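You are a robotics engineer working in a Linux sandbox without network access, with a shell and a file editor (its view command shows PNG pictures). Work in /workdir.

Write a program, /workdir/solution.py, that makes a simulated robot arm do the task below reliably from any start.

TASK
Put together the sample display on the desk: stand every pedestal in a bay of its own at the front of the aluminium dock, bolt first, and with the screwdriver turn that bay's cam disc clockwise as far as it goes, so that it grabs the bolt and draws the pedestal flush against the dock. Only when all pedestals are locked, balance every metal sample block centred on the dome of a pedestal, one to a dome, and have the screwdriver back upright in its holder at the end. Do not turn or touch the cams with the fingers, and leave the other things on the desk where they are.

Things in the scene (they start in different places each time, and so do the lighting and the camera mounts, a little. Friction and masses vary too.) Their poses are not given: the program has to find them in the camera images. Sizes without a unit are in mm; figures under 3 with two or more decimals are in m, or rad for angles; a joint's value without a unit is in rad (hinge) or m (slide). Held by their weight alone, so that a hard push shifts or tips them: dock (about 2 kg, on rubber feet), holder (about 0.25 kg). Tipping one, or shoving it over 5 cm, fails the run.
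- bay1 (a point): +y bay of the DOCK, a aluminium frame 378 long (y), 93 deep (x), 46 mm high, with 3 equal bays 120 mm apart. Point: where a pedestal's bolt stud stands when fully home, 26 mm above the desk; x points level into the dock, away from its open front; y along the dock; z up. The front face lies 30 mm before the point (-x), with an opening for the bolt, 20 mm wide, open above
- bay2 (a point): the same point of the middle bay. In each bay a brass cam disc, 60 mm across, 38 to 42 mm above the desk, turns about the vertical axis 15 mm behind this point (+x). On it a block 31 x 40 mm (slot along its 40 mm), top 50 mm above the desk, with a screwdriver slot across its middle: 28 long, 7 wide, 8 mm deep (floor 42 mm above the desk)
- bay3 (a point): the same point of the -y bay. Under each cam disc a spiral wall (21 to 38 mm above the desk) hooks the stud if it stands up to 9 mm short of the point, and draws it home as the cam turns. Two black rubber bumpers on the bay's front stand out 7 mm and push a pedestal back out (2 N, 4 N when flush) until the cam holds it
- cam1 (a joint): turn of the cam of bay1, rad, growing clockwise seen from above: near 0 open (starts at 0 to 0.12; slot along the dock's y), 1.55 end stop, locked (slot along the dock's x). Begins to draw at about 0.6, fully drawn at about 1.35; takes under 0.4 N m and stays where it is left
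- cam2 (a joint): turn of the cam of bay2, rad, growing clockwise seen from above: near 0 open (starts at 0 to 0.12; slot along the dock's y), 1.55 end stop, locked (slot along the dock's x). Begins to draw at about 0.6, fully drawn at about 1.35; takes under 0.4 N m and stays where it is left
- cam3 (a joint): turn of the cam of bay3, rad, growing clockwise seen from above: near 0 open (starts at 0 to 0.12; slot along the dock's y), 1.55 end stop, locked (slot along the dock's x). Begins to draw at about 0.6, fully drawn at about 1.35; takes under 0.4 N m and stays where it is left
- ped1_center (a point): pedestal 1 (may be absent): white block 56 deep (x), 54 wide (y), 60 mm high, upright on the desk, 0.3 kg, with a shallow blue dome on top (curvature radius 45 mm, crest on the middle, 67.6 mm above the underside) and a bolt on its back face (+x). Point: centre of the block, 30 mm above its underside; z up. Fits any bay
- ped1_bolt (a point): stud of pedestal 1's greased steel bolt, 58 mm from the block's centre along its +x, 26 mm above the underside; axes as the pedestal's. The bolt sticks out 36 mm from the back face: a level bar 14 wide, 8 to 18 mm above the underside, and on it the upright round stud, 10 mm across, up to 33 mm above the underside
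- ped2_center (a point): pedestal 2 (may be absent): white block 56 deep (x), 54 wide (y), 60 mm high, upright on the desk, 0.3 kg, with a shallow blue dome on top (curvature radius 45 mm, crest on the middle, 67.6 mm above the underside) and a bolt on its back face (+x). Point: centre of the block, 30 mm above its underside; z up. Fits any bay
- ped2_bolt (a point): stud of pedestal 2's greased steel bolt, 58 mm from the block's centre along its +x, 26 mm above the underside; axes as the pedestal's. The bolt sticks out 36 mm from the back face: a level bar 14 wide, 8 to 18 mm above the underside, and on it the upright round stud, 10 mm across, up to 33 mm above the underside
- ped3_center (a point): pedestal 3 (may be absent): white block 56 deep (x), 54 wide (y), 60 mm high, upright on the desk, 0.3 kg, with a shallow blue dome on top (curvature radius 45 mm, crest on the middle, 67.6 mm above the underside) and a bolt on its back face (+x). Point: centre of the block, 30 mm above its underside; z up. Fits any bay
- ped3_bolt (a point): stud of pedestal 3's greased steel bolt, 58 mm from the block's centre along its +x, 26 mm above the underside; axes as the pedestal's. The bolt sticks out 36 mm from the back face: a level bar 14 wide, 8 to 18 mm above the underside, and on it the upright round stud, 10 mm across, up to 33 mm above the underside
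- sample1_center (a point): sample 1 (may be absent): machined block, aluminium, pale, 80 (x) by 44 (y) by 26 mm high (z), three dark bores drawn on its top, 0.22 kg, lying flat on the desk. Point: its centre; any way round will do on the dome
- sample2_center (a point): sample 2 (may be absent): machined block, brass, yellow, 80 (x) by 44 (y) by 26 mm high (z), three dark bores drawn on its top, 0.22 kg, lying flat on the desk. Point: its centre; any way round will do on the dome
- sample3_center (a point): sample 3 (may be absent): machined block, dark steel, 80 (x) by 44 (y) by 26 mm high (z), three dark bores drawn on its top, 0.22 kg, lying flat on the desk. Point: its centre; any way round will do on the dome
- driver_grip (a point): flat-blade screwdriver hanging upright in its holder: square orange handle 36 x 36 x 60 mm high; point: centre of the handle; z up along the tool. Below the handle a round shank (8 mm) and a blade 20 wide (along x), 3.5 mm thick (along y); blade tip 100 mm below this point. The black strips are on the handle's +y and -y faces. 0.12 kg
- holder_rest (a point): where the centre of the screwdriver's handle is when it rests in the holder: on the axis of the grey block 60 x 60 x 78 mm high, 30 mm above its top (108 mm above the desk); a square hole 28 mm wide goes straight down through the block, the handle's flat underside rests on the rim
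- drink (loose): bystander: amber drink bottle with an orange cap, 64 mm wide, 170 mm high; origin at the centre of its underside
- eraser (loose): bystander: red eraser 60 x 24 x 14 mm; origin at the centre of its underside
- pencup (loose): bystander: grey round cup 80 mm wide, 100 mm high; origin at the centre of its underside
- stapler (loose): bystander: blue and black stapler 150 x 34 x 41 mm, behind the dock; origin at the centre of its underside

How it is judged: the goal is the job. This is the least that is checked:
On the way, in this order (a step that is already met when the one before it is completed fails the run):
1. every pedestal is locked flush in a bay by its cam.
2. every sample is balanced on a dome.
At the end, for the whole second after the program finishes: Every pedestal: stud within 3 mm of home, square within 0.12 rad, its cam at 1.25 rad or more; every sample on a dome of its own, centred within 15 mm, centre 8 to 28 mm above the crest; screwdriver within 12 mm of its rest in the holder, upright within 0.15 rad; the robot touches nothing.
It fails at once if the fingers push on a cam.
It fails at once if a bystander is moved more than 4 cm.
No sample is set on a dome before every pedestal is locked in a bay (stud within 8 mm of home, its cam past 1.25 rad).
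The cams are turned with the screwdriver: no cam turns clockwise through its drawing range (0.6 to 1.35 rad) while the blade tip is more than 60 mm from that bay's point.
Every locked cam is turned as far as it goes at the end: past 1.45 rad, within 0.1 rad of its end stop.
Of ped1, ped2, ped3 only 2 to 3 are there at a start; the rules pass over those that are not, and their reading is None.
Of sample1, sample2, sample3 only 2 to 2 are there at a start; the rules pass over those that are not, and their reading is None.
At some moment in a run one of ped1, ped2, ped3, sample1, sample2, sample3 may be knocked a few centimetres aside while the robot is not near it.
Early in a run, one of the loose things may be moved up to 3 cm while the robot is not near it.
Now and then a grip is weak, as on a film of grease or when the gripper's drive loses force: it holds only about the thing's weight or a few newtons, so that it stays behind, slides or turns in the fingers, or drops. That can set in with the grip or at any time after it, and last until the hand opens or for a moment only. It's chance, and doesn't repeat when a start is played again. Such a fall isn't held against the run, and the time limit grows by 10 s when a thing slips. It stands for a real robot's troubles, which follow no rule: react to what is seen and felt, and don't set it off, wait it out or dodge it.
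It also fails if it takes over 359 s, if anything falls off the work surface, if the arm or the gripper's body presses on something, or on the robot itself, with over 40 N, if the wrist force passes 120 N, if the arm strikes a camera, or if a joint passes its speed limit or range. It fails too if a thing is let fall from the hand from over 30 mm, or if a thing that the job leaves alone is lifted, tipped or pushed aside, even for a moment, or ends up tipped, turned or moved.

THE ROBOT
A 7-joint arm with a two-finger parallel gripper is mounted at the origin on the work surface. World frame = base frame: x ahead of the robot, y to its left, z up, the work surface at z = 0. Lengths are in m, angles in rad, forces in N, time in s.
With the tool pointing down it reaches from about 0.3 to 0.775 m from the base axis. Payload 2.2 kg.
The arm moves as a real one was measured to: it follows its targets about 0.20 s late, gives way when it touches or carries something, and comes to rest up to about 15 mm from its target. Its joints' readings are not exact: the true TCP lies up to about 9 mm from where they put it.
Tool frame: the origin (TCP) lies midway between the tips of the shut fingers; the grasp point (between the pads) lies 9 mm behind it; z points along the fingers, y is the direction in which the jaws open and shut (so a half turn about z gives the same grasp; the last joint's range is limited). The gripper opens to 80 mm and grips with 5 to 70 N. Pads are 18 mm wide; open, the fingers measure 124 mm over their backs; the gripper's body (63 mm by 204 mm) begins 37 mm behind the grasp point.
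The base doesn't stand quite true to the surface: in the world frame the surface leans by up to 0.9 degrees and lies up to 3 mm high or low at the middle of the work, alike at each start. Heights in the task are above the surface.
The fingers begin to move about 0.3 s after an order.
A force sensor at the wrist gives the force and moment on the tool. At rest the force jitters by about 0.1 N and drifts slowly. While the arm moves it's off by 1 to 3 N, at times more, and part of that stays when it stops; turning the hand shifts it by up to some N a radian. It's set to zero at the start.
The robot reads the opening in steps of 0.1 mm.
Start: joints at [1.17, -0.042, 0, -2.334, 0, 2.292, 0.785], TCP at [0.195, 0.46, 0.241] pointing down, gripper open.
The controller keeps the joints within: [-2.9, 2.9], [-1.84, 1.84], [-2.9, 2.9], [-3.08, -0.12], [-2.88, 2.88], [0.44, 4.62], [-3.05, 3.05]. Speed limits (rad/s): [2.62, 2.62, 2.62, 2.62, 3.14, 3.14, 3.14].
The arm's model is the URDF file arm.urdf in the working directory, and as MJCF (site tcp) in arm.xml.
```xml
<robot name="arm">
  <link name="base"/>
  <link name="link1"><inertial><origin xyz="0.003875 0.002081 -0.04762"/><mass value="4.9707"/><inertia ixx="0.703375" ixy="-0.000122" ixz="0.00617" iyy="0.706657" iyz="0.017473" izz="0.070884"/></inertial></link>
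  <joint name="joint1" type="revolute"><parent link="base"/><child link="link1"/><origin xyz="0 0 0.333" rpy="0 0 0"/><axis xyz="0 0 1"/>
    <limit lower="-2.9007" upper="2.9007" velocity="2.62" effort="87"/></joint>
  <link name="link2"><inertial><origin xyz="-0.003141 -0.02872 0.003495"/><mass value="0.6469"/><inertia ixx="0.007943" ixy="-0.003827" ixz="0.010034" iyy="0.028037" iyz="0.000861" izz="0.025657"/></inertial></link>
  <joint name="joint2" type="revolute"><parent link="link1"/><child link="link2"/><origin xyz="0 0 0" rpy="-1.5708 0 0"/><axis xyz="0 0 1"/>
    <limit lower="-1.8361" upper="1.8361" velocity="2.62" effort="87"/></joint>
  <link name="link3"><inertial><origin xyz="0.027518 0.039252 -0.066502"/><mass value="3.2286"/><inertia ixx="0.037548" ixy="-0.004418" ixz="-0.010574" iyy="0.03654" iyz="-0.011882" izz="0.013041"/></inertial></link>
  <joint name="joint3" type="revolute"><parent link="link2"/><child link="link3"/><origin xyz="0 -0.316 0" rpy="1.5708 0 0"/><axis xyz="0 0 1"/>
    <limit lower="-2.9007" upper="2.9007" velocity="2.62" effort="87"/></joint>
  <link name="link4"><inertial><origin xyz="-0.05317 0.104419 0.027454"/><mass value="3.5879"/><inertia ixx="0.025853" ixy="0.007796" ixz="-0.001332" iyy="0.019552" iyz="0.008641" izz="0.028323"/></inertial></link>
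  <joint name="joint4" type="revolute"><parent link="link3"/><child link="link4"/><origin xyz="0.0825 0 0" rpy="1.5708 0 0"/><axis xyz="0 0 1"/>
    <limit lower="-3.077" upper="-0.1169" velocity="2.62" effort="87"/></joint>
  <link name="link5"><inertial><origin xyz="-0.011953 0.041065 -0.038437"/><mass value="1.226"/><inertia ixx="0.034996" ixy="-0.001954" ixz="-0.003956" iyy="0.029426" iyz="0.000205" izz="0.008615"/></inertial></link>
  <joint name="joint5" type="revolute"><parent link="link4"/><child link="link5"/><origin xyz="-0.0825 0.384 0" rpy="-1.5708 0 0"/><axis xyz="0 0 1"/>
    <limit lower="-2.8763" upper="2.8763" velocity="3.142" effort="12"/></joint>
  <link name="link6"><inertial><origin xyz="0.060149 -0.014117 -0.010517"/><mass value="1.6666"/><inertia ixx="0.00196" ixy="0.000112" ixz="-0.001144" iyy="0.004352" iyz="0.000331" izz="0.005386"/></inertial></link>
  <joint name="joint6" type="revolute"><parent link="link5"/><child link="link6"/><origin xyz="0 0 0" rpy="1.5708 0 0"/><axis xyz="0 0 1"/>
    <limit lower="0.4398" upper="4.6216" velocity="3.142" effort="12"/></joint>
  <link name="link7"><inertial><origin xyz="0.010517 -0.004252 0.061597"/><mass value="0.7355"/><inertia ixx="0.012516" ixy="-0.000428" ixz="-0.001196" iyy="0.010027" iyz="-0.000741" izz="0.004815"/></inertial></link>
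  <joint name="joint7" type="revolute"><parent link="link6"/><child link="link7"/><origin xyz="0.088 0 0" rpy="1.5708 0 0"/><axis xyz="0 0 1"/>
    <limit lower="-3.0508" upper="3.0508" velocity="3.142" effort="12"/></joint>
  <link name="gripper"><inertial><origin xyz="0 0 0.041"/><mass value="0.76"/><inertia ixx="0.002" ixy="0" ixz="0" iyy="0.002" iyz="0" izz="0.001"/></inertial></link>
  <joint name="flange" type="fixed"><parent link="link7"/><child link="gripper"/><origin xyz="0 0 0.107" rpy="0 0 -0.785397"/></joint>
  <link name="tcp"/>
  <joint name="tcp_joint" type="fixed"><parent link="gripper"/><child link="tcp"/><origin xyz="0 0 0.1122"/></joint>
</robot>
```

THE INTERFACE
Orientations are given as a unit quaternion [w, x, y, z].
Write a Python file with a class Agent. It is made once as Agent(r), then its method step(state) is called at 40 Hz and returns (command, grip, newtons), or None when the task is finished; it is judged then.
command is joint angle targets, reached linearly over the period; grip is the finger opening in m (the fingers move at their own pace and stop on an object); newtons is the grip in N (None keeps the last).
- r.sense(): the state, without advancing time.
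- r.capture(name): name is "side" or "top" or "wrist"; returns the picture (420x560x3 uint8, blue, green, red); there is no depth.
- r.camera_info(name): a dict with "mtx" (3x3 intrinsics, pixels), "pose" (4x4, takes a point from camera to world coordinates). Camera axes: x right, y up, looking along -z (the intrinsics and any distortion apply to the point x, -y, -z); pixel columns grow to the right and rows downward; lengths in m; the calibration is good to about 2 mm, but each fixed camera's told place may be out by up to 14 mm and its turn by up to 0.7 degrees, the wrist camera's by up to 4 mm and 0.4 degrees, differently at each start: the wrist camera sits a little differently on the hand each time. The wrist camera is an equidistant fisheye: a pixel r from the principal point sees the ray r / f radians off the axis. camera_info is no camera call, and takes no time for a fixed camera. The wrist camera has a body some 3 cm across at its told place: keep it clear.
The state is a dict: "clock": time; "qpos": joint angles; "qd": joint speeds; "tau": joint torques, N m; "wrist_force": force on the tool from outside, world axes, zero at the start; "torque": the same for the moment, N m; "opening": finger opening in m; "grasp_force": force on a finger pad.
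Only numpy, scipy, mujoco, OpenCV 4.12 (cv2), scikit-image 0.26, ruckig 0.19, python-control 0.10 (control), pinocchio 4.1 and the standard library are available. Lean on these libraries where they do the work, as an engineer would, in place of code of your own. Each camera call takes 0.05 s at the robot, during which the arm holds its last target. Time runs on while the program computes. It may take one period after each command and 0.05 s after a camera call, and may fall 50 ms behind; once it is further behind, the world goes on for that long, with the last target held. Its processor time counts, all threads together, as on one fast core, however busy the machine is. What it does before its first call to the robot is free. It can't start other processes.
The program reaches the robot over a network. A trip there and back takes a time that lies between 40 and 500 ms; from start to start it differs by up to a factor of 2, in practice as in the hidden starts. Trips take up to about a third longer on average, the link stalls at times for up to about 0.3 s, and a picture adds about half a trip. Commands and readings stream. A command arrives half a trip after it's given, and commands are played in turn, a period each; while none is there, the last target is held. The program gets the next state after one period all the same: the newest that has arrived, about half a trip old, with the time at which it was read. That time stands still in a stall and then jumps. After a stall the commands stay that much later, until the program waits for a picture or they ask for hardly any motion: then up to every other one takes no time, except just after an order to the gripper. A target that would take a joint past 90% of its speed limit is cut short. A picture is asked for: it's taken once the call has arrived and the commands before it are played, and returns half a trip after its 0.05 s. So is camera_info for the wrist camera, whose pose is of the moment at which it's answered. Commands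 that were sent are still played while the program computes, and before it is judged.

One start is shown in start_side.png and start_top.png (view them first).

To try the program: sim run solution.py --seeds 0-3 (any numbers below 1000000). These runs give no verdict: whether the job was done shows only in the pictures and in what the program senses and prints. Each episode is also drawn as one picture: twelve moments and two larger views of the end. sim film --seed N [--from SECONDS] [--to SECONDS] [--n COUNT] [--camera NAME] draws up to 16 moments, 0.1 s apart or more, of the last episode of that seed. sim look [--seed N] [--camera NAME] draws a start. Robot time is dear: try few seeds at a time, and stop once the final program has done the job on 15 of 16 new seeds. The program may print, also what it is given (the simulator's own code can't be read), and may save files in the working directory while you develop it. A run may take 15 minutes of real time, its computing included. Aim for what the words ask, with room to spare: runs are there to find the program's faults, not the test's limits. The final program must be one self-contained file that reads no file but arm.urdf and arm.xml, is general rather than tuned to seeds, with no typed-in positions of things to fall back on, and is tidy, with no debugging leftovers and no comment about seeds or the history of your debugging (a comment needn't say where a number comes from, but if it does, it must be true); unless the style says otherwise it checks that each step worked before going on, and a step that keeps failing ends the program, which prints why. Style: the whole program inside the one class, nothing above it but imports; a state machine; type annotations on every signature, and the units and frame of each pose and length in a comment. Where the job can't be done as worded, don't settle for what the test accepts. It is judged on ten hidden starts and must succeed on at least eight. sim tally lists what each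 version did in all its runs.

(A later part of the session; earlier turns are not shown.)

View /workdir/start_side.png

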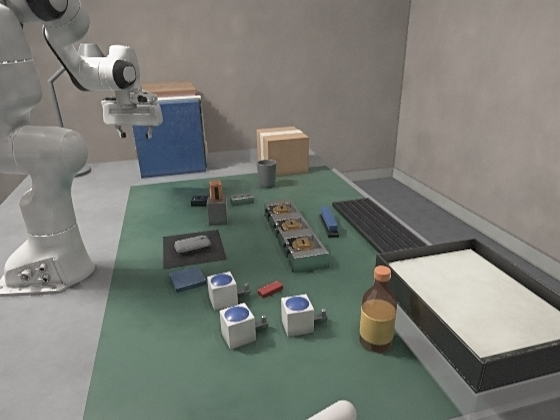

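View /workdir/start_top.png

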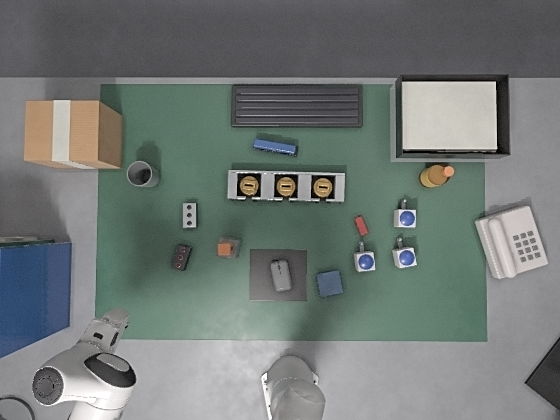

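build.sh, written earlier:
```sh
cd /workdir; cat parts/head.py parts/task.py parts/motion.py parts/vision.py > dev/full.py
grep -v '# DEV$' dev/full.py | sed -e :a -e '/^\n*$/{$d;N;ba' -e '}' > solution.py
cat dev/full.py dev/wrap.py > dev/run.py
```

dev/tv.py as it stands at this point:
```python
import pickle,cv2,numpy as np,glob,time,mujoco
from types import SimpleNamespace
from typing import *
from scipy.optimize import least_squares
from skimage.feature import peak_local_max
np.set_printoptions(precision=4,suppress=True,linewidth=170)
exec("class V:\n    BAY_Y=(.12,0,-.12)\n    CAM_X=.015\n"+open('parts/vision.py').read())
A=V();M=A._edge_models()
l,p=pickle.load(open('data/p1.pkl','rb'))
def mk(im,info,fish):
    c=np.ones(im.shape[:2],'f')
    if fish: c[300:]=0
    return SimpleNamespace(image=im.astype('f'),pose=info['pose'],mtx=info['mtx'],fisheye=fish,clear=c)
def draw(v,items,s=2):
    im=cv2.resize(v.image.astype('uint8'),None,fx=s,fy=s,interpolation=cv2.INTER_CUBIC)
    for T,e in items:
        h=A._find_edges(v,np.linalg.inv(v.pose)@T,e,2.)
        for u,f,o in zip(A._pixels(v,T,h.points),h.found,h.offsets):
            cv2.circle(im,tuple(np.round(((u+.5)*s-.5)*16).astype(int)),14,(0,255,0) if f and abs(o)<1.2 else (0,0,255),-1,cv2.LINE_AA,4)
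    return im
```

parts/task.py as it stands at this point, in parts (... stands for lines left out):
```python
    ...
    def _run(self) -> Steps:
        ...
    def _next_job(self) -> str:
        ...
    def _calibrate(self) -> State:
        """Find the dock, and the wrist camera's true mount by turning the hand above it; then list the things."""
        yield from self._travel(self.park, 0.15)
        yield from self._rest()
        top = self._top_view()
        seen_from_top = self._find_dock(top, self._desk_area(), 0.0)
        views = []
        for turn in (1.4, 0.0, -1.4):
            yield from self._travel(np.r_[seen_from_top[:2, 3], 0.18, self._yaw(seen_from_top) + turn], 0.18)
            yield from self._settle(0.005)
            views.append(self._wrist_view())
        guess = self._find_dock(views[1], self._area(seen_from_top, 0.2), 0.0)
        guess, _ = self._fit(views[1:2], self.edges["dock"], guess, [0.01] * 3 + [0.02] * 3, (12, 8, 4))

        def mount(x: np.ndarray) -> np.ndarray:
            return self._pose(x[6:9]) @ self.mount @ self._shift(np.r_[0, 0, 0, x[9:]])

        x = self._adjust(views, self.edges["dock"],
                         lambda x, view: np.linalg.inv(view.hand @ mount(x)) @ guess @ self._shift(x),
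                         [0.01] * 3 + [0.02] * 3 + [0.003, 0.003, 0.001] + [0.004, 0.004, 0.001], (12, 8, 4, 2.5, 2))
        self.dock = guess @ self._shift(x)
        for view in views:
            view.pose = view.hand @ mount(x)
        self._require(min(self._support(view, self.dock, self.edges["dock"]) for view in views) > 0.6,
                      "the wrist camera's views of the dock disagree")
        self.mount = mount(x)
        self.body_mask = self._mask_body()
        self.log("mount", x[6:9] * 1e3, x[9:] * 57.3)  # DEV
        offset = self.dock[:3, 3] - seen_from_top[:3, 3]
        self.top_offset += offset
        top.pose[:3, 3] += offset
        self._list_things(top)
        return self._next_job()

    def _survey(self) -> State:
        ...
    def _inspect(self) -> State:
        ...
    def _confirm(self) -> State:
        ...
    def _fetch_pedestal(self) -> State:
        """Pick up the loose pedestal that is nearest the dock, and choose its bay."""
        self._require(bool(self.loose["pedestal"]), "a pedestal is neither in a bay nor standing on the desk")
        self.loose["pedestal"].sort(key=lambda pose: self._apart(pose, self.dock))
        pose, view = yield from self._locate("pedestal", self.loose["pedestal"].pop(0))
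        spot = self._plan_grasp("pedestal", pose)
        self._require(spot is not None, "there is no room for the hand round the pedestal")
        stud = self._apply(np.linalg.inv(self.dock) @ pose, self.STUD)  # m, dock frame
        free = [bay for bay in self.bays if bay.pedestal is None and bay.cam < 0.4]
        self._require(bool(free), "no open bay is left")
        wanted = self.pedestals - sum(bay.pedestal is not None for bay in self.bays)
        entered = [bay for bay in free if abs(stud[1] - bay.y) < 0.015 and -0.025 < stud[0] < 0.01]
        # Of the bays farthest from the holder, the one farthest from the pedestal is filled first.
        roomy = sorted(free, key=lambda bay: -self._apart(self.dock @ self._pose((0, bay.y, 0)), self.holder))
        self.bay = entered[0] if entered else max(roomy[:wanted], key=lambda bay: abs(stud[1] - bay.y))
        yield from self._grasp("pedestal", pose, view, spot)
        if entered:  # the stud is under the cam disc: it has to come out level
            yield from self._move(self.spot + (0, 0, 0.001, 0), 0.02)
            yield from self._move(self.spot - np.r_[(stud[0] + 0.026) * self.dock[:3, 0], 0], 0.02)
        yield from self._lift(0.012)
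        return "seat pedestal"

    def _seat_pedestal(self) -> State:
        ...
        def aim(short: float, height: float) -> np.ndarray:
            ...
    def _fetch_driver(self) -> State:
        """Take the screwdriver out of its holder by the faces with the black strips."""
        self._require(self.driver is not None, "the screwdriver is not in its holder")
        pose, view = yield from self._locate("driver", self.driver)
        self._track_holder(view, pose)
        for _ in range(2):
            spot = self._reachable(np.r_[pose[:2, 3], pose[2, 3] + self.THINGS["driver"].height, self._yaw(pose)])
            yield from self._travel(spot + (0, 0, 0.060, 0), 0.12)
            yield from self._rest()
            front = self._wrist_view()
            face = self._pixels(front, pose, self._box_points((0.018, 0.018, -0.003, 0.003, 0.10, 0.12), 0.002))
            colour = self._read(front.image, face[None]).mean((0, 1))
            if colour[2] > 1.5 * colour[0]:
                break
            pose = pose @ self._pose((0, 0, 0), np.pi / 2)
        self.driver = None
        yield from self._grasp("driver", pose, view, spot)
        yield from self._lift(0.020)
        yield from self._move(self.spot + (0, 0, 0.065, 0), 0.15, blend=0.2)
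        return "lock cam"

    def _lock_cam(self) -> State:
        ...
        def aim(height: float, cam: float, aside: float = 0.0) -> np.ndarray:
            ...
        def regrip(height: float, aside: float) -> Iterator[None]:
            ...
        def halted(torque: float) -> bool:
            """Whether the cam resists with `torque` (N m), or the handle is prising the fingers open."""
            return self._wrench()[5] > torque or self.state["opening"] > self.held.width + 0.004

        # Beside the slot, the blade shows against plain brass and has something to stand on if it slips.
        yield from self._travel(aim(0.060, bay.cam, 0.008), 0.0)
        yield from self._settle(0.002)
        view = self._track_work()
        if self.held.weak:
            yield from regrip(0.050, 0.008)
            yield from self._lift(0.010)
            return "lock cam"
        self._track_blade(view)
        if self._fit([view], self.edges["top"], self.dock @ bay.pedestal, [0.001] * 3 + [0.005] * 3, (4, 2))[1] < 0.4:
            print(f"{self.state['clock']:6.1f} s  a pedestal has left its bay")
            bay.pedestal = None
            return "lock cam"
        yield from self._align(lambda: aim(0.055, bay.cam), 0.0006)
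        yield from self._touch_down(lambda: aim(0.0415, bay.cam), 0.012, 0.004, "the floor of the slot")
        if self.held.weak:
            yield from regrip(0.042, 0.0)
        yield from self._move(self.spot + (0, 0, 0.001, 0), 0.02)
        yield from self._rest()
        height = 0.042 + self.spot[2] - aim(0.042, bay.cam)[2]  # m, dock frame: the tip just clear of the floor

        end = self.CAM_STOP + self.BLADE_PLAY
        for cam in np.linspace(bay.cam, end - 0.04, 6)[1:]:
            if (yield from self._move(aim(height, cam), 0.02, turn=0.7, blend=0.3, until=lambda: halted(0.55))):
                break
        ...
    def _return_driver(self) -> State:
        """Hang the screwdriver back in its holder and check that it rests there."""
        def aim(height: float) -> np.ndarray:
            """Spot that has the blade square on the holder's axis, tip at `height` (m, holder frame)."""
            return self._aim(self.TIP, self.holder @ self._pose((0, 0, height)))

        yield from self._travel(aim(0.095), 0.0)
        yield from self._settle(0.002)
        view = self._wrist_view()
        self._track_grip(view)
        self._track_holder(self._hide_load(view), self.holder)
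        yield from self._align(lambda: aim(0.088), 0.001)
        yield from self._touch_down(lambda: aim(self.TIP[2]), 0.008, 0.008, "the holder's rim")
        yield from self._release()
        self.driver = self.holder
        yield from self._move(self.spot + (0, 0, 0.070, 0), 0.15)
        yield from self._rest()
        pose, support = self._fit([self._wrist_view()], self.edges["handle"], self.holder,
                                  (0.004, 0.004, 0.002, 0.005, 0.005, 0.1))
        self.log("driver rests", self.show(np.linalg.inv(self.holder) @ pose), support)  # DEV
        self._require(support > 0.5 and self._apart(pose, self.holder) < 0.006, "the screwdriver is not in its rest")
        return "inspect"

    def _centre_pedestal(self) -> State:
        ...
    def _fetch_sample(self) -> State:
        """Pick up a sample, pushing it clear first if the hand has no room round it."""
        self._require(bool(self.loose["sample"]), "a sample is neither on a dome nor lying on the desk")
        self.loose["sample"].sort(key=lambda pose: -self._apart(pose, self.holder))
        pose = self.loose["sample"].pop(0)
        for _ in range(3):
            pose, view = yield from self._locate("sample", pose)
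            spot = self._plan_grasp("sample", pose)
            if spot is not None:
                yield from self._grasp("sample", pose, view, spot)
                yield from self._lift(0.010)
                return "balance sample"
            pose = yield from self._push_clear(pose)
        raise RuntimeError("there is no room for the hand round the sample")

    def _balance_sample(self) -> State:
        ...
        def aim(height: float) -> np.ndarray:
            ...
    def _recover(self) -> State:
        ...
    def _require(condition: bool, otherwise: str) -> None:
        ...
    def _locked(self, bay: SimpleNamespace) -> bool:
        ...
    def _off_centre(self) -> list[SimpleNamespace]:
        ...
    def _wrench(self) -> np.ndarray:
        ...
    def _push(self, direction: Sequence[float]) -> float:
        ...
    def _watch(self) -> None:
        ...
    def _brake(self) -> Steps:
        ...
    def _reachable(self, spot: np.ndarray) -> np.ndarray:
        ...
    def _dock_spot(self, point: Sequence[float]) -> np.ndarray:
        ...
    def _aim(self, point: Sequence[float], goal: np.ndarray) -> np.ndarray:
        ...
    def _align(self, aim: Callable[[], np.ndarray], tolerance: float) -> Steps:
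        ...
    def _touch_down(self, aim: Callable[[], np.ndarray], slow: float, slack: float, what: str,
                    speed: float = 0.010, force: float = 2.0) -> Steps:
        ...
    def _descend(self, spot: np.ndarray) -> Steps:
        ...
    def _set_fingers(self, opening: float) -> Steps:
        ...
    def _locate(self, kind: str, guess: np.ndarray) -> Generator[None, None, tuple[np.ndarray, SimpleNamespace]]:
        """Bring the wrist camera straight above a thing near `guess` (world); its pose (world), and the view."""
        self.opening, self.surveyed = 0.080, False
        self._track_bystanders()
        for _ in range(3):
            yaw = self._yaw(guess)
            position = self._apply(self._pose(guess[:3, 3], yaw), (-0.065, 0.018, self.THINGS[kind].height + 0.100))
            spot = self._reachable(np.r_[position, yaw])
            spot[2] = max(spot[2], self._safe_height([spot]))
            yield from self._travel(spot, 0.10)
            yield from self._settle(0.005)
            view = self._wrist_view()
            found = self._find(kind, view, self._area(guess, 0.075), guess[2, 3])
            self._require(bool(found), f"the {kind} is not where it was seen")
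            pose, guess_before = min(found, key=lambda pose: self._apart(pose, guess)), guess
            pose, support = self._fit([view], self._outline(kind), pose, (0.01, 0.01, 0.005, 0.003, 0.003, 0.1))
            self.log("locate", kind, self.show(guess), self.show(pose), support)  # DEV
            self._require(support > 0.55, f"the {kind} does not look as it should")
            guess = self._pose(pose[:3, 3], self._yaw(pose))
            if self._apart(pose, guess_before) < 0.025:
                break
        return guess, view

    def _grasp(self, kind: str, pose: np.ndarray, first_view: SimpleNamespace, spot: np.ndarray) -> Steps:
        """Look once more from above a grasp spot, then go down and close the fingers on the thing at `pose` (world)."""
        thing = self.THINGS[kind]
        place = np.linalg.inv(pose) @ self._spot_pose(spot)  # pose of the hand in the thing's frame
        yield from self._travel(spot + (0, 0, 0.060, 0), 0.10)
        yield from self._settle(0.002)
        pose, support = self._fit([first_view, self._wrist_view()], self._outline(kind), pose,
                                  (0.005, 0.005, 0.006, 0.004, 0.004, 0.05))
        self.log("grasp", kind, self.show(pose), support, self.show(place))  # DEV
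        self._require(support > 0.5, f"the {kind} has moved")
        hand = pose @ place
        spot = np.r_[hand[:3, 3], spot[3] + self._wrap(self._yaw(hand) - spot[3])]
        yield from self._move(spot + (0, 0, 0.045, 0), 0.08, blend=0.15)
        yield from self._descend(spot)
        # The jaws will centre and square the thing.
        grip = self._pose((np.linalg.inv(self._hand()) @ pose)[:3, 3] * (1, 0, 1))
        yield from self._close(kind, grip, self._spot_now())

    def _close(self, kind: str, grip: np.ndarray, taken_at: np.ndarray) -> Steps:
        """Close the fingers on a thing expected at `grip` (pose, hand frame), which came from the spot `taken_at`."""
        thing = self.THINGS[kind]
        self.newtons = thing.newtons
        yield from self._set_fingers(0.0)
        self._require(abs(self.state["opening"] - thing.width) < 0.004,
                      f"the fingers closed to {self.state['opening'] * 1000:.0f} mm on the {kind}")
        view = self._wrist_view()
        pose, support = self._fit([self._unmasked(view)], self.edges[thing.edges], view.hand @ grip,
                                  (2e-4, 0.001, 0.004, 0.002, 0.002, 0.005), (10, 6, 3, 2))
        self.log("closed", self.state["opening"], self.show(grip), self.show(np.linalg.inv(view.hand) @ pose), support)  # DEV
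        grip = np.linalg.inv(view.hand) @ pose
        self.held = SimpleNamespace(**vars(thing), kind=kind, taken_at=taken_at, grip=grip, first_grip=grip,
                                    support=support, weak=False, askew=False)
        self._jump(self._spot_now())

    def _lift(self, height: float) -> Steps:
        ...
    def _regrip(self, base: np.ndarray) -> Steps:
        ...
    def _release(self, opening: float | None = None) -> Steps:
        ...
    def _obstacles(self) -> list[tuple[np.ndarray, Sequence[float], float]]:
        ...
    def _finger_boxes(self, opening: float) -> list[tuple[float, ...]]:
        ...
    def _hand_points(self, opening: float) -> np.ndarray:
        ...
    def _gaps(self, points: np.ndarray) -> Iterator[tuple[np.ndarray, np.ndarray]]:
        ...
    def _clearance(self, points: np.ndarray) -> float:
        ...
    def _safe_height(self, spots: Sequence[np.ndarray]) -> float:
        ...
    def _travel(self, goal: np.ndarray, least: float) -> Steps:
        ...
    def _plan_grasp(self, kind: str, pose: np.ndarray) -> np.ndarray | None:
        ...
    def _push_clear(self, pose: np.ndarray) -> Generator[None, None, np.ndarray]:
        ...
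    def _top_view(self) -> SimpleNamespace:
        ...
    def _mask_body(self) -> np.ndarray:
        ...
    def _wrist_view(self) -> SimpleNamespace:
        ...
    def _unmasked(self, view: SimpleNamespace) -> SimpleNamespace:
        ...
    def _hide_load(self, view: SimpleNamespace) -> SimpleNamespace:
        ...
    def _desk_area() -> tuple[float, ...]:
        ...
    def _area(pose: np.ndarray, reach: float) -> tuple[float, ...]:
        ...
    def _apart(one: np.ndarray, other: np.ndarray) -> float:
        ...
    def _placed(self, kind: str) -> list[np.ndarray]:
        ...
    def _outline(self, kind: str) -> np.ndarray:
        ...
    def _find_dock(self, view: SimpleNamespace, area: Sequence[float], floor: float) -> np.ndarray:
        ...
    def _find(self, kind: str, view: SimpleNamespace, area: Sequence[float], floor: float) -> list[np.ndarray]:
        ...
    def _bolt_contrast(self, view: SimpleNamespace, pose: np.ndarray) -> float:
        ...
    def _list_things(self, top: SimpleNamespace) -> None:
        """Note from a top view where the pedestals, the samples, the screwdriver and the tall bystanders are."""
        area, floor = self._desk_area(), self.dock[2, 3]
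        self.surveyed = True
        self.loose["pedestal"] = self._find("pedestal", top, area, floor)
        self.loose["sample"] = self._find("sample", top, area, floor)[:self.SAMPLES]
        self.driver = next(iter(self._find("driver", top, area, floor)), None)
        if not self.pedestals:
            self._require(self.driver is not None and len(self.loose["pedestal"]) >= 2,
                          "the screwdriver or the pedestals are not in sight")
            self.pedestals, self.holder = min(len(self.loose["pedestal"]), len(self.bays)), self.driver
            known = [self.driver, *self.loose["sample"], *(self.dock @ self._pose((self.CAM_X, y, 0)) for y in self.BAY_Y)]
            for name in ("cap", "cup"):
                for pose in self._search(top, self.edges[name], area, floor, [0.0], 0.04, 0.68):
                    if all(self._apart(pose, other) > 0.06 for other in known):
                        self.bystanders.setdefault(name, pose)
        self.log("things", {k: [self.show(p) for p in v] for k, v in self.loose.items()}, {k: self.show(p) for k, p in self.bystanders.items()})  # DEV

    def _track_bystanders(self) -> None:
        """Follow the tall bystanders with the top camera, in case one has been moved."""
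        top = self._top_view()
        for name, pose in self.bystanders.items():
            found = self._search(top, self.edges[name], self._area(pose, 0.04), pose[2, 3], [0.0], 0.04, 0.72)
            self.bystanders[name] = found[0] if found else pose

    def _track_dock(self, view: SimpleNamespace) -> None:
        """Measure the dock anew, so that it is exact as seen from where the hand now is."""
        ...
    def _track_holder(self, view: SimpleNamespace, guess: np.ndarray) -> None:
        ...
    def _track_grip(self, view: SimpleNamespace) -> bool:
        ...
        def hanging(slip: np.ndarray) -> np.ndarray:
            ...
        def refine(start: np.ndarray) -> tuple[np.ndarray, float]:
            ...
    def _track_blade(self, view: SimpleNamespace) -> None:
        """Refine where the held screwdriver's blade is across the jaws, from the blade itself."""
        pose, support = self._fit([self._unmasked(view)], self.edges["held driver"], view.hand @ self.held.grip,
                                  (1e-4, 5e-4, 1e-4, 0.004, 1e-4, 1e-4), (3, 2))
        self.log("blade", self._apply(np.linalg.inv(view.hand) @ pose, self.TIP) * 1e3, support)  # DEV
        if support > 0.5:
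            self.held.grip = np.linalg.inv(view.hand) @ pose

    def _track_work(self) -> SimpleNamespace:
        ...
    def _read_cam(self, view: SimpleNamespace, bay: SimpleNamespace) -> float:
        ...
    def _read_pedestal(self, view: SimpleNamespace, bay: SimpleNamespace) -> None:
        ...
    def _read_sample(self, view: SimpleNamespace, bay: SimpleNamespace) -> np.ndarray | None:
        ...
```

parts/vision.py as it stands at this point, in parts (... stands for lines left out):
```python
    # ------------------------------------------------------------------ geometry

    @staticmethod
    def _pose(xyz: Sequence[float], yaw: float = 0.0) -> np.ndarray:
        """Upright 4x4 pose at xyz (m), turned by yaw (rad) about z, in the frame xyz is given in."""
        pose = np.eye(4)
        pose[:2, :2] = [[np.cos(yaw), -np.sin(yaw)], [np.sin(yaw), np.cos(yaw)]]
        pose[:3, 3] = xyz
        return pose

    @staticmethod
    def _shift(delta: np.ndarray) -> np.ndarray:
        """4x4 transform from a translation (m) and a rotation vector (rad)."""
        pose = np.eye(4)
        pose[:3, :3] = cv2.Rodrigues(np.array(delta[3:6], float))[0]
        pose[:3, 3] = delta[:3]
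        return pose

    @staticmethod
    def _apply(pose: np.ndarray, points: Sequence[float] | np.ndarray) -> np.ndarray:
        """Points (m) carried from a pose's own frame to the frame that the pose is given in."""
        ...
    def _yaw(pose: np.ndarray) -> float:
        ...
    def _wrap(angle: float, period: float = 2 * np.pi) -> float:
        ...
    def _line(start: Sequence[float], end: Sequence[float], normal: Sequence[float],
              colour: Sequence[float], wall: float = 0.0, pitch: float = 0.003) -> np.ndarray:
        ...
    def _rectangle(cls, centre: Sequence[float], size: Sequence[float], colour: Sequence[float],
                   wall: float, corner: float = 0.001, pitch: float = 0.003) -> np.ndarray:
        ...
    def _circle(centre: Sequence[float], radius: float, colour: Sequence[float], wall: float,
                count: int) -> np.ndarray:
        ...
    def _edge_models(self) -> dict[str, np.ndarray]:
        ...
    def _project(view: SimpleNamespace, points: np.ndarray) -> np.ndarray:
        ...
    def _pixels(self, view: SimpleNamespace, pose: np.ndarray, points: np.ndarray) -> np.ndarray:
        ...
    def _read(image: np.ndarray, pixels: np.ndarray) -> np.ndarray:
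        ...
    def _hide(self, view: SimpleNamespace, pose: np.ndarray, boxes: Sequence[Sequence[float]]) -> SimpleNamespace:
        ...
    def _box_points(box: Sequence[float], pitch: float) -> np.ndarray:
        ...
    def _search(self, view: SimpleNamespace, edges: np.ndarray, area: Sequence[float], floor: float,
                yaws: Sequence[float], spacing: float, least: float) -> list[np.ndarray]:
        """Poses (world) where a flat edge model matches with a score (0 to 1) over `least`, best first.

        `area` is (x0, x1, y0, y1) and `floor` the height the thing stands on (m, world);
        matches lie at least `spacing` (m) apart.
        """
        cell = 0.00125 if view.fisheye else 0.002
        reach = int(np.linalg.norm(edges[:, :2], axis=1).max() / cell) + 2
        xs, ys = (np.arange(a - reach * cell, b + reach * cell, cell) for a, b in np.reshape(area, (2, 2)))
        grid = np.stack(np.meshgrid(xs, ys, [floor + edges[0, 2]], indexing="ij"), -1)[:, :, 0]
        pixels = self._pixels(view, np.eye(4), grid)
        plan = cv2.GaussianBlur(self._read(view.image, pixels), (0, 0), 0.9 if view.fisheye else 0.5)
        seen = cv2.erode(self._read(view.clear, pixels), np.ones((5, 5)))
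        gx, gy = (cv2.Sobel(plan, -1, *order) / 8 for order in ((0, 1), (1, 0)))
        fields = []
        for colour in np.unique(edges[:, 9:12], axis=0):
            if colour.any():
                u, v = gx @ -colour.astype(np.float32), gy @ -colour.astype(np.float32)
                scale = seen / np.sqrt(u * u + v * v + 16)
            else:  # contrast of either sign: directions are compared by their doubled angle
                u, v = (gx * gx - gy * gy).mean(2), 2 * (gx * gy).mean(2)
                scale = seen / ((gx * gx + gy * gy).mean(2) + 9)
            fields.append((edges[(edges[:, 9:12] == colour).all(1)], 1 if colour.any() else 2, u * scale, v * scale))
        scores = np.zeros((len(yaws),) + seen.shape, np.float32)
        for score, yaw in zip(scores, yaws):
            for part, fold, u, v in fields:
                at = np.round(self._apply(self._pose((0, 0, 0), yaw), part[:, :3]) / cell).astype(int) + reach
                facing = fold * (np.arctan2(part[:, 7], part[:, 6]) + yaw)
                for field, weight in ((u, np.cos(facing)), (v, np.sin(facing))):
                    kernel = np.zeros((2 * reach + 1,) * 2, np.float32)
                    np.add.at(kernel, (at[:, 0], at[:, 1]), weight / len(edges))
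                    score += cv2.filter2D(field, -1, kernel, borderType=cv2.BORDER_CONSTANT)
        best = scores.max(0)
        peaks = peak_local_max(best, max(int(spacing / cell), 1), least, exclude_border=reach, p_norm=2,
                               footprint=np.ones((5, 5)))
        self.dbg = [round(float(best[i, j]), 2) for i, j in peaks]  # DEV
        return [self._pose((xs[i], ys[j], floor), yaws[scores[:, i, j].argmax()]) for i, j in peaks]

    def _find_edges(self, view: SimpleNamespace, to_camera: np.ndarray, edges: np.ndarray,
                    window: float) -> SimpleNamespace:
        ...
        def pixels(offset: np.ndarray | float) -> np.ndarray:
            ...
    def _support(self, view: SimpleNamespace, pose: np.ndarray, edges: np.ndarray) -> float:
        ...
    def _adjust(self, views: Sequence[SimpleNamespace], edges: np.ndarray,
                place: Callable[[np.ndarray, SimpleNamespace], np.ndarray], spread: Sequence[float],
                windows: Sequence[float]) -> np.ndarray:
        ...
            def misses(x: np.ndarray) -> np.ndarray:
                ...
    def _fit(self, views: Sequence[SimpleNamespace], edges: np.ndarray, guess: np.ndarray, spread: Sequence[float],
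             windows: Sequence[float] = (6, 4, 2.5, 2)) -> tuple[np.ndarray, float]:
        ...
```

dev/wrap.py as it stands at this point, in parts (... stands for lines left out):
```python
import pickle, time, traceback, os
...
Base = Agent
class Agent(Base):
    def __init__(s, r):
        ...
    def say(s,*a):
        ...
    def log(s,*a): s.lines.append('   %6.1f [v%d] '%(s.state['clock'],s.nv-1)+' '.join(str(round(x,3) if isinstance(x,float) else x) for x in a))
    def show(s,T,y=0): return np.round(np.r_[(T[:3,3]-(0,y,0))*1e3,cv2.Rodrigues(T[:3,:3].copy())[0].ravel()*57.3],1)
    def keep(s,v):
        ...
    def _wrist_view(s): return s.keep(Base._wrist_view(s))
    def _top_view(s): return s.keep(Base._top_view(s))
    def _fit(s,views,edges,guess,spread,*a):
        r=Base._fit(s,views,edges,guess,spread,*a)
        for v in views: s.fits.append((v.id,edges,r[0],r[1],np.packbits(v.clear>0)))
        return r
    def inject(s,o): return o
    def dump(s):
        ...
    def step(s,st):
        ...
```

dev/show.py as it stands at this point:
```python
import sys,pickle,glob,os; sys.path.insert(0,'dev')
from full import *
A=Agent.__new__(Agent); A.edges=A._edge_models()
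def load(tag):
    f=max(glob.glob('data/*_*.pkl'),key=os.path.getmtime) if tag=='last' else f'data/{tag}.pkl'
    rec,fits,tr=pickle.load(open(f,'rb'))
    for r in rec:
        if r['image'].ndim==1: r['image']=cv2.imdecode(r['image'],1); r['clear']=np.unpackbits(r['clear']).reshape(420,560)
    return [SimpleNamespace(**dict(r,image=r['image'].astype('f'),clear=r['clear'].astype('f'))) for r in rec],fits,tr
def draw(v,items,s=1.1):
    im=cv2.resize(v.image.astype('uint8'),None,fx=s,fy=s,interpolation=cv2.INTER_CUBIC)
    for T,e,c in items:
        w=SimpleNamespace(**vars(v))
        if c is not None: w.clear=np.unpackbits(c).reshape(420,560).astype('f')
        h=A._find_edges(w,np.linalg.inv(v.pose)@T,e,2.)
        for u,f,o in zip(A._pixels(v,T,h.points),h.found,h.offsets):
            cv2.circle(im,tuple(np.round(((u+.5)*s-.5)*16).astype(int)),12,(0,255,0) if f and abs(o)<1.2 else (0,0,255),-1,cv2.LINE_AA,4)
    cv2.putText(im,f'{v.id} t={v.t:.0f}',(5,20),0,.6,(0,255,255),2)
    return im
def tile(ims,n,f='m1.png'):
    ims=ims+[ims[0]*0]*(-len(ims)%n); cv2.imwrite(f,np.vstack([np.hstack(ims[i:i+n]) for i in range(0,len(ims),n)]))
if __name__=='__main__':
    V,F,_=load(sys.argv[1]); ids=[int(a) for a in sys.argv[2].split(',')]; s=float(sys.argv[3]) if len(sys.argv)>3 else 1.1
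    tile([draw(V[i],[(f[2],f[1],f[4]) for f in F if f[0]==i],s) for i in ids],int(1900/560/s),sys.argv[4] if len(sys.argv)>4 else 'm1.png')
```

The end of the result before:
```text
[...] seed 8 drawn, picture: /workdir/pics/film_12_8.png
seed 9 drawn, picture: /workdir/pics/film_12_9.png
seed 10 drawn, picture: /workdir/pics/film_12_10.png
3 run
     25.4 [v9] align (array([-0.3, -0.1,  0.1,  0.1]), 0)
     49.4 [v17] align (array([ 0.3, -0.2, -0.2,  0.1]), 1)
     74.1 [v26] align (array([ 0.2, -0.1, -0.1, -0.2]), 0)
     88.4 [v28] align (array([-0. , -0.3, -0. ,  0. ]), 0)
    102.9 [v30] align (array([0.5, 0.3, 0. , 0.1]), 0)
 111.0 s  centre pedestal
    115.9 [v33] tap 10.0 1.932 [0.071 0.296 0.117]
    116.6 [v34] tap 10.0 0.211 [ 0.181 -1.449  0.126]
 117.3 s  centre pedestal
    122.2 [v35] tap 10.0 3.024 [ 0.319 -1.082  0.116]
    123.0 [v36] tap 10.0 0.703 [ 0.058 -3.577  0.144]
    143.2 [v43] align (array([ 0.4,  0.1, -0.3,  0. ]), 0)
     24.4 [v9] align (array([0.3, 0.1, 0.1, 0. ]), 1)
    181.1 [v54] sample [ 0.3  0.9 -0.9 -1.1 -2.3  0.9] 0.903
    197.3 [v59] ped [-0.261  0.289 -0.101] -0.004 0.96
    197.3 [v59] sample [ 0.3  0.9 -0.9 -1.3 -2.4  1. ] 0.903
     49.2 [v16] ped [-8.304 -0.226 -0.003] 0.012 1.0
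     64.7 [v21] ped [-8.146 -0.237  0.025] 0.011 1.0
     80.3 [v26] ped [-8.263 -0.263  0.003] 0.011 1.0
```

```bash
cd /workdir; sed -n 1,32p data/080224_439.log; grep -E "locate s|grasp s" data/080224_437.log; python - <<'E'
import sys; sys.path.insert(0,'dev')
from show import *
ims=[]
for tag,ids in (('080224_439',(9,10,13,14)),('080224_435',(0,1,2,3)),('080224_437',(46,47,48,51))):
    V,F,T=load(tag)
    for i in ids: ims.append(draw(V[i],[(f[2],f[1],f[4]) for f in F if f[0]==i],.85))
tile(ims,4)
E
```

View /workdir/m1.png

```text
   0.1 s  calibrate
      8.5 [v3] mount [ 0.929 -1.934 -0.001] [0.013 0.244 0.007]
      8.5 [v3] things {'pedestal': [array([ 398. , -236. ,    7.3,    0. ,    0. ,   -7.2]), array([ 530. , -408. ,    7.3,    0. ,    0. ,  -14.3])], 'sample': [array([422. , 324. ,   7.3,   0. ,   0. ,  -8.6]), array([518. , 440. ,   7.3,   0. ,   0. , -14.3])]} {'cap': array([ 664. , -468. ,    7.3,    0. ,    0. ,    0. ]), 'cup': array([672. , 470. ,   7.3,   0. ,   0. ,   0. ])}
   8.5 s  fetch pedestal
     13.5 [v5] locate pedestal [ 398.  -236.     7.3    0.     0.    -7.2] [ 396.6 -237.4    7.6   -0.     0.    -6.1] 0.986
     15.4 [v6] grasp pedestal [ 396.8 -236.9    7.1   -0.    -0.    -6.3] 0.63 [ 0.  0. 30.  0.  0.  0.]
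     18.4 [v7] closed 0.054 [  0.4   0.  -30.3   0.    0.    0. ] [ -0.1   0.2 -30.1  -0.    0.   -0. ] 0.917
     19.6 [v8] grip [-0.323  0.099 -0.151  0.432] 0.87
  19.6 s  seat pedestal
     23.1 [v9] grip [-0.011 -0.061  0.416  0.582] 0.852
     23.1 [v9] dock [596.4  27.    7.5  -0.4  -0.5   3.1] 0.922
     24.4 [v9] align (array([0.3, 0.1, 0.1, 0. ]), 1)
     26.8 [v9] touch the desk in front of the bay True [ 0.441  0.114  4.533 -0.143] [-0.246  0.163  2.159 -0.03   0.057 -0.005]
     27.9 [v10] grip [-0.053 -0.255 -3.301  2.524] 0.926
  27.9 s  the pedestal has slipped in the fingers
     27.9 [v10] dock [596.2  27.3   7.6  -0.2  -0.6   3.2] 0.851
  31.1 s  inspect
     33.4 [v11] dock [596.7  26.6   7.7  -0.3  -0.6   3. ] 1.0
     33.4 [v11] slot [-0.1 -0.1 -0.   0.  -0.  -6.9] 1.0
     33.4 [v11] slot [-0.1 -0.2 -0.   0.  -0.  -0.8] 1.0
     33.4 [v11] ped [-8.078 -0.366  0.022] 0.009 0.98
     33.4 [v11] slot [ 0.  -0.  -0.   0.   0.  -2.4] 1.0
  33.4 s  fetch pedestal
     36.4 [v13] locate pedestal [ 530.  -408.     7.3    0.     0.   -14.3] [ 527.4 -408.3    8.2   -0.1    0.1  -15.8] 0.986
     38.3 [v14] grasp pedestal [ 527.7 -408.     8.1    0.    -0.1  -15.8] 0.409 [ 0. -0. 30.  0.  0.  0.]
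  38.3 s  fetch pedestal failed: the pedestal has moved
  39.1 s  recover
  40.5 s  survey
     44.1 [v15] things {'pedestal': [array([532. ,  22. ,   7.7,   0. ,   0. ,   7.2]), array([ 530. , -406. ,    7.7,    0. ,    0. ,  -14.3])], 'sample': [array([422. , 324. ,   7.7,   0. ,   0. ,  -8.6]), array([524. , 510. ,   7.7,   0. ,   0. , -14.3])]} {'cap': array([ 664. , -468. ,    7.3,    0. ,    0. ,    0. ]), 'cup': array([672. , 470. ,   7.3,   0. ,   0. ,   0. ])}
  44.1 s  inspect
     49.2 [v16] dock [596.6  26.6   7.7  -0.3  -0.6   3.1] 1.0
     49.2 [v16] slot [-0.1 -0.  -0.  -0.  -0.  -6.3] 1.0
    129.7 [v39] locate sample [520.  436.    4.8   0.    0.   -8.6] [516.6 438.4   3.7   0.   -0.   -9.8] 0.858
    132.4 [v40] grasp sample [516.8 438.6   4.6   0.1   0.  -10.3] 0.507 [0. 0. 8. 0. 0. 0.]
    152.3 [v46] locate sample [422.  326.    4.8   0.    0.  -14.3] [421.3 328.7   1.6   0.   -0.  -16.8] 0.843
    154.8 [v47] grasp sample [421.3 328.9   1.8  -0.    0.  -17. ] 0.44 [0. 0. 8. 0. 0. 0.]
    168.6 [v51] locate sample [422.  326.    5.2   0.    0.  -14.3] [421.3 328.6   1.3   0.   -0.  -16.8] 0.799
    171.0 [v52] grasp sample [421.4 328.9   2.1  -0.    0.  -17.4] 0.388 [ 0. -0.  8.  0.  0.  0.]
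    184.9 [v56] locate sample [422.  326.    5.2   0.    0.  -14.3] [421.3 328.7   1.7   0.   -0.  -16.9] 0.813
    187.3 [v57] grasp sample [421.3 328.8   2.7  -0.    0.  -17.1] 0.448 [0. 0. 8. 0. 0. 0.]
    201.2 [v61] locate sample [422.  326.    5.2   0.    0.  -14.3] [421.2 328.6   1.1   0.   -0.  -16.7] 0.791
    203.7 [v62] grasp sample [421.3 328.8   1.9  -0.    0.  -16.9] 0.455 [-0.  0.  8.  0.  0.  0.]
```

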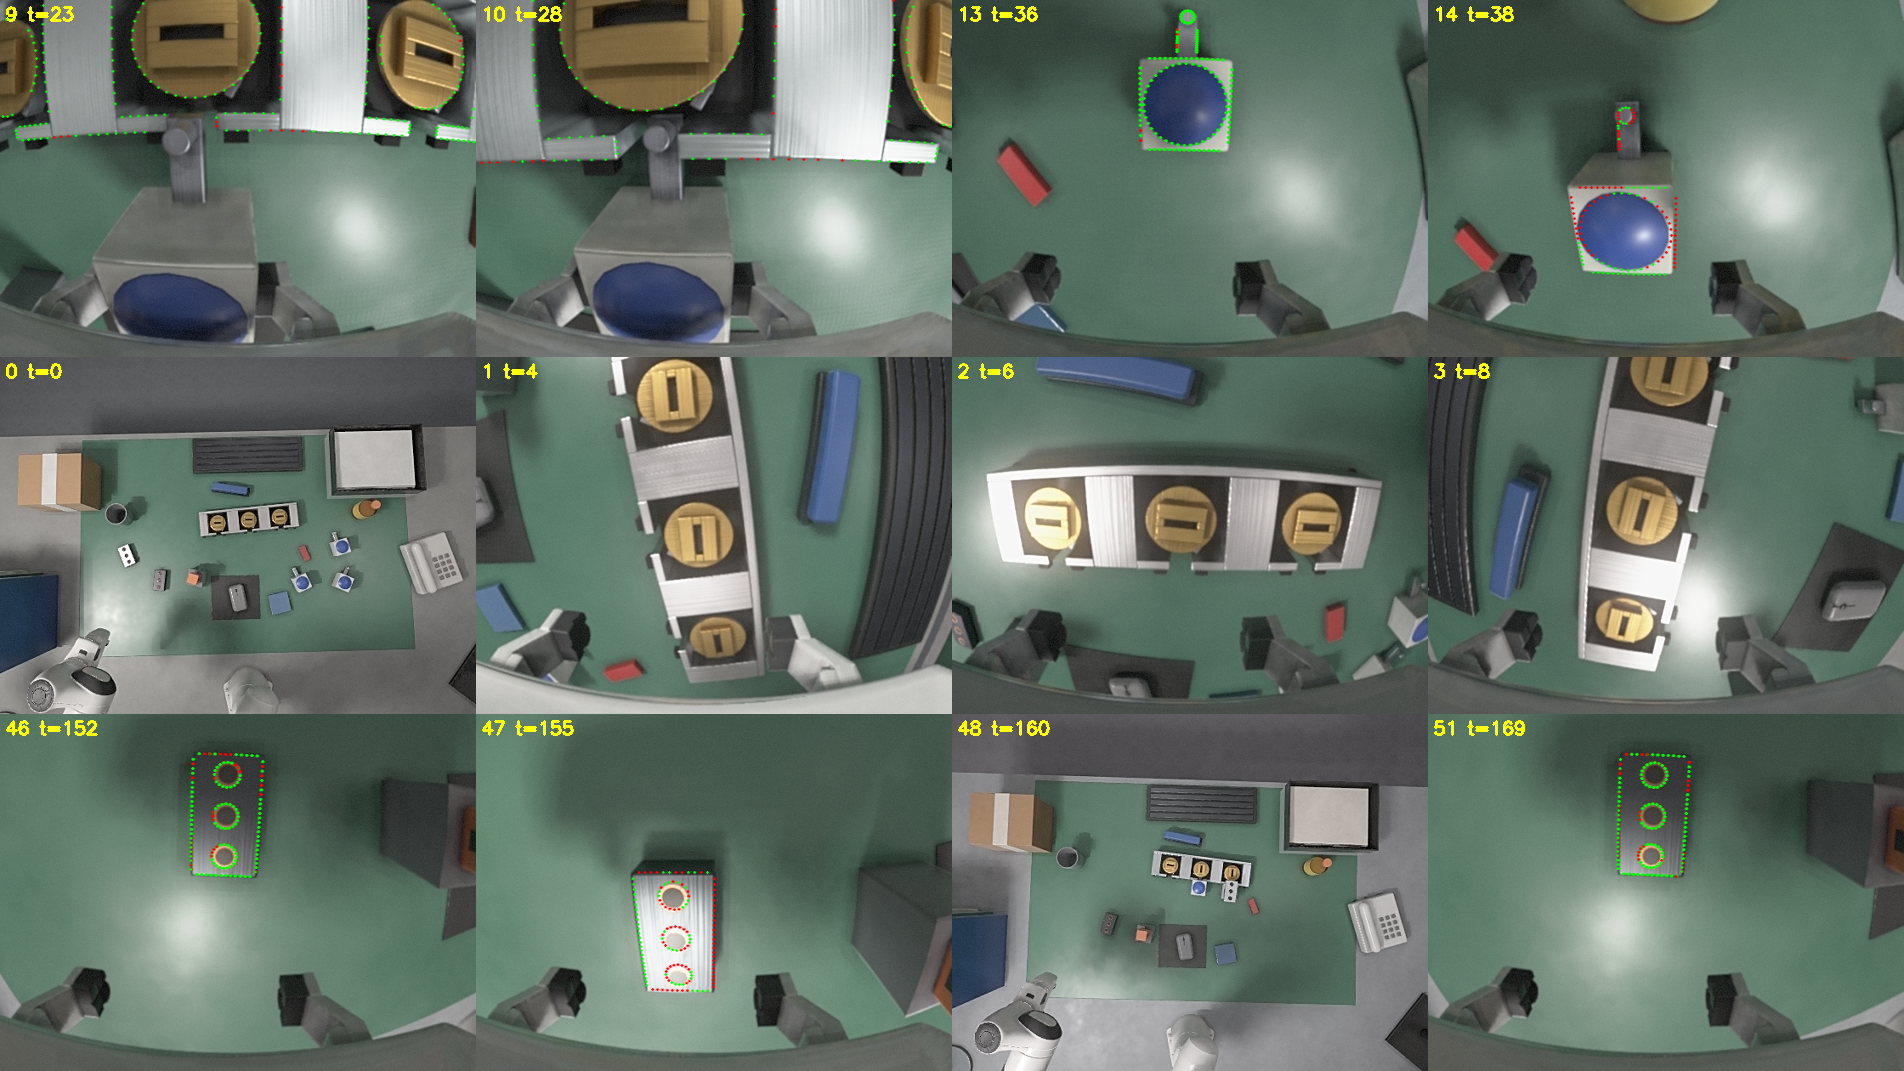

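```bash
cd /workdir; python - <<'E'
exec(open('dev/ed.py').read())
T='parts/task.py'
swap('parts/vision.py','_fit','''
    def _fit(self, view: SimpleNamespace, edges: np.ndarray, guess: np.ndarray, spread: Sequence[float],
             windows: Sequence[float] = (6, 4, 2.5, 2)) -> tuple[np.ndarray, float]:
        """Pose (world) of an edge model near `guess`, and its support; `spread` (m, rad) is in the model's frame."""
        to_camera = np.linalg.inv(view.pose) @ guess
        pose = guess @ self._shift(self._adjust([view], edges, lambda x, _: to_camera @ self._shift(x), spread, windows))
        return pose, self._support(view, pose, edges)
''')
s=open(T).read()
s=s.replace("self._fit([view],","self._fit(view,").replace("self._fit([self._unmasked(view)],","self._fit(self._unmasked(view),").replace("self._fit([self._wrist_view()],","self._fit(self._wrist_view(),")
s=s.replace("pose, view = yield from self._locate(\"pedestal\"","pose = yield from self._locate(\"pedestal\"").replace("pose, view = yield from self._locate(\"sample\"","pose = yield from self._locate(\"sample\"").replace(", pose, view, spot)",", pose, spot)")
open(T,'w').write(s)
sub(T,[('''        guess = self._find_dock(views[1], self._area(seen_from_top, 0.2), 0.0)
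        guess, _ = self._fit(views[1:2], self.edges["dock"], guess, [0.01] * 3 + [0.02] * 3, (12, 8, 4))
''','''        yaws = self._yaw(seen_from_top) + np.array([-0.02, 0.0, 0.02])
        fits = [self._fit(views[1], self.edges["dock"], guess, [0.01] * 3 + [0.02] * 3, (12, 8, 4, 2))
                for floor in (0.008, -0.004)
                for guess in self._search(views[1], self.edges["dock"], self._area(seen_from_top, 0.045), floor, yaws, 0.04, 0.15)[:1]]
        self._require(bool(fits), "the wrist camera does not see the dock")
        guess = max(fits, key=lambda fit: fit[1])[0]
'''),
("self._find_dock(top, self._desk_area(), 0.0)","self._find_dock(top)"),
('''        pose, view = yield from self._locate("driver", self.driver)
        self._track_holder(view, pose)
''','''        pose = yield from self._locate("driver", self.driver)
'''),
('''pose: np.ndarray, first_view: SimpleNamespace, spot''','''pose: np.ndarray, spot'''),
('''        pose, support = self._fit([first_view, self._wrist_view()], self._outline(kind), pose,
                                  (0.005, 0.005, 0.006, 0.004, 0.004, 0.05))
''','''        # The look from straight above has fixed x; this slanting one adds the height.
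        pose, support = self._fit(self._wrist_view(), self._outline(kind), pose,
                                  (1.5e-4, 0.002, 0.004, 0.002, 0.002, 0.02), (9, 6, 3, 2))
'''),
('''support > 0.5, f"the {kind} has moved"''','''support > 0.35, f"the {kind} has moved"'''),
('''        yield from self._align(lambda: aim(0.055, bay.cam), 0.0006)
''','''        yield from self._align(lambda: aim(0.055, bay.cam), 0.0006)
        self._track_work()
        self.log("recheck", self.show(np.linalg.inv(self._hand()) @ self._spot_pose(aim(0.055, bay.cam))))  # DEV
        if np.linalg.norm((aim(0.055, bay.cam) - self._spot_now())[:2]) > 0.0009:
            yield from self._align(lambda: aim(0.055, bay.cam), 0.0006)
'''),
])
swap(T,'_find_dock','''
    def _find_dock(self, top: SimpleNamespace) -> np.ndarray:
        """Rough pose (world) of the dock, facing the robot, from three cam discs in a row in a top view."""
        discs = [pose[:3, 3] for pose in self._search(top, self.edges["disc"], self.DESK, 0.0, [0.0], 0.04, 0.45)[:8]]
        for row in combinations(discs, 3):
            right, middle, left = sorted(row, key=lambda point: point[1])
            along = left - right
            if abs(np.linalg.norm(along) - 0.240) < 0.015 and np.linalg.norm(middle - (left + right) / 2) < 0.008:
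                return self._pose(middle, np.arctan2(-along[0], along[1])) @ self._pose((-self.CAM_X, 0, 0))
        raise RuntimeError("the dock's three cam discs are not in sight")
''')
swap(T,'_locate','''
    def _locate(self, kind: str, guess: np.ndarray) -> Generator[None, None, np.ndarray]:
        """Bring the wrist camera straight above a thing that was last seen at `guess` (world); its pose (world)."""
        top = self._top_view()
        self._track_bystanders(top)
        if kind in self.loose:  # it may have been knocked aside since
            others = self.loose[kind] + self._placed(kind)
            found = [pose for pose in self._find(kind, top, self._area(guess, 0.10), self.dock[2, 3])
                     if all(self._apart(pose, other) > 0.04 for other in others)]
            guess = found[0] if found else guess
        self.opening, self.surveyed = 0.080, False
        for _ in range(3):
            yaw = self._yaw(guess)
            position = self._apply(self._pose(guess[:3, 3], yaw), (-0.062, 0.018, self.THINGS[kind].height + 0.100))
            spot = self._reachable(np.r_[position, yaw])
            spot[2] = max(spot[2], self._safe_height([spot]))
            yield from self._travel(spot, 0.10)
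            yield from self._settle(0.005)
            view = self._wrist_view()
            found = self._find(kind, view, self._area(guess, 0.075), guess[2, 3])
            self._require(bool(found), f"the {kind} is not where it was seen")
            pose, support = self._fit(view, self._outline(kind), min(found, key=lambda pose: self._apart(pose, guess)),
                                      (0.01, 0.01, 0.005, 0.003, 0.003, 0.1))
            self.log("locate", kind, self.show(guess), self.show(pose), support)  # DEV
            self._require(support > 0.45, f"the {kind} does not look as it should")
            shift, guess = self._apart(pose, guess), self._pose(pose[:3, 3], self._yaw(pose))
            if shift < 0.02:
                break
        if kind == "driver":
            self._track_holder(view, guess)
        return guess
''')
sub(T,[('''    @staticmethod
    def _desk_area() -> tuple[float, ...]:
        """(x0, x1, y0, y1) in m, world: the part of the desk within the arm's reach."""
        return 0.2, 0.78, -0.62, 0.62

''',''),("self._desk_area(), self.dock","self.DESK, self.dock"),
('''    def _track_bystanders(self) -> None:
        """Follow the tall bystanders with the top camera, in case one has been moved."""
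        top = self._top_view()
''','''    def _track_bystanders(self, top: SimpleNamespace) -> None:
        """Follow the tall bystanders in a top view, in case one has been moved."""
''')])
sub('parts/head.py',[("    BAY_Y =","    DESK = (0.2, 0.78, -0.62, 0.62)  # x0, x1, y0, y1 (m, world): the part of the desk within reach\n    BAY_Y =")])
sub('parts/vision.py',[("floor + edges[0, 2]","floor + edges[:, 2].mean()")])
sub('dev/wrap.py',[("def _fit(s,views,","def _fit(s,v,"),("Base._fit(s,views,","Base._fit(s,v,"),("for v in views: s.fits","s.fits")])
E
sh build.sh; cat > dev/t3.py <<'E'
import sys; sys.path.insert(0,'dev')
from show import *
import re,time
np.set_printoptions(precision=1,suppress=True,linewidth=200)
show=lambda T: np.round(np.r_[T[:3,3]*1e3,cv2.Rodrigues(T[:3,:3].copy())[0].ravel()*57.3],1)
for f in sorted(glob.glob('data/*_*.pkl')):
    tag=f[5:-4];V,F,T=load(tag);st=A._find_dock(V[0]);yaws=A._yaw(st)+np.array([-.02,0,.02])
    for fl in (.008,-.004):
        t=time.time();g=A._search(V[2],A.edges['dock'],A._area(st,.045),fl,yaws,.04,.15);r=A._fit(V[2],A.edges['dock'],g[0],[.01]*3+[.02]*3,(12,8,4,2));print(tag,A.dbg,show(r[0]),r[1],time.time()-t)
    if not os.path.exists(f[:-3]+'log'): continue
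    for l in open(f[:-3]+'log'):
        m=re.search(r'\[v(\d+)\] (locate|grasp) (\w+)',l)
        if not m: continue
        i=int(m[1]);e=A._outline(m[3])
        if m[2]=='locate': p=[x for x in F if x[0]==i][0][2];p=A._pose(p[:3,3],A._yaw(p))
        else:
            r=A._fit(V[i],e,p,(1.5e-4,.002,.004,.002,.002,.02),(9,6,3,2));print('  ',m[3],show(r[0])-show(p),round(r[1],2),show(r[0])[2])
E
python dev/t3.py
```

```text
080224_435 [0.9, 0.17, 0.17] [624.  -27.    6.9  -0.6  -0.6   3.2] 0.9204545454545454 0.161088228225708
080224_435 [0.54, 0.21] [624.  -27.    6.9  -0.6  -0.6   3.2] 0.9204545454545454 0.15923738479614258
080224_437 [0.95, 0.18, 0.17] [625.3 -25.6   4.7  -0.1  -0.2  -6.8] 1.0 0.14798259735107422
080224_437 [0.75, 0.16] [625.3 -25.6   4.7  -0.2  -0.2  -6.8] 0.9964028776978417 0.1504969596862793
   pedestal [ 0.2  1.1 -0.7 -0.  -0.  -0.2] 0.89 4.4
   pedestal [-0.2  1.1 -0.8 -0.   0.1 -0.1] 0.94 4.4
   driver [-0.1  0.7 -1.3 -0.   0.   0.4] 1.0 3.6
   sample [ 0.1  1.1  1.  -0.  -0.  -0.2] 0.53 4.7
   sample [ 0.   0.5  1.7 -0.  -0.1  0.1] 0.5 3.3
   sample [ 0.   0.7  2.1 -0.  -0.1 -0.2] 0.54 3.4
   sample [ 0.   0.6  1.8 -0.  -0.1  0. ] 0.57 3.5
   sample [ 0.   0.7  2.  -0.  -0.1 -0.3] 0.46 3.1
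080224_439 [0.96] [595.8  28.1   7.2  -0.8  -0.3   3.2] 0.9961685823754789 0.14801621437072754
080224_439 [0.61] [595.8  28.1   7.2  -0.7  -0.3   3.2] 0.9961685823754789 0.15089988708496094
   pedestal [ 0.2  1.2 -1.  -0.   0.1  0.1] 0.92 6.6
   pedestal [ 0.4  1.5 -0.9 -0.   0.   0.1] 0.86 7.3
   pedestal [ 0.5  1.4 -1.1 -0.   0.1  0.2] 0.88 7.2
   pedestal [ 0.5  1.5 -1.  -0.   0.1  0.1] 0.88 7.2
   pedestal [ 0.5  1.4 -0.9 -0.   0.1  0.1] 0.91 7.2
```

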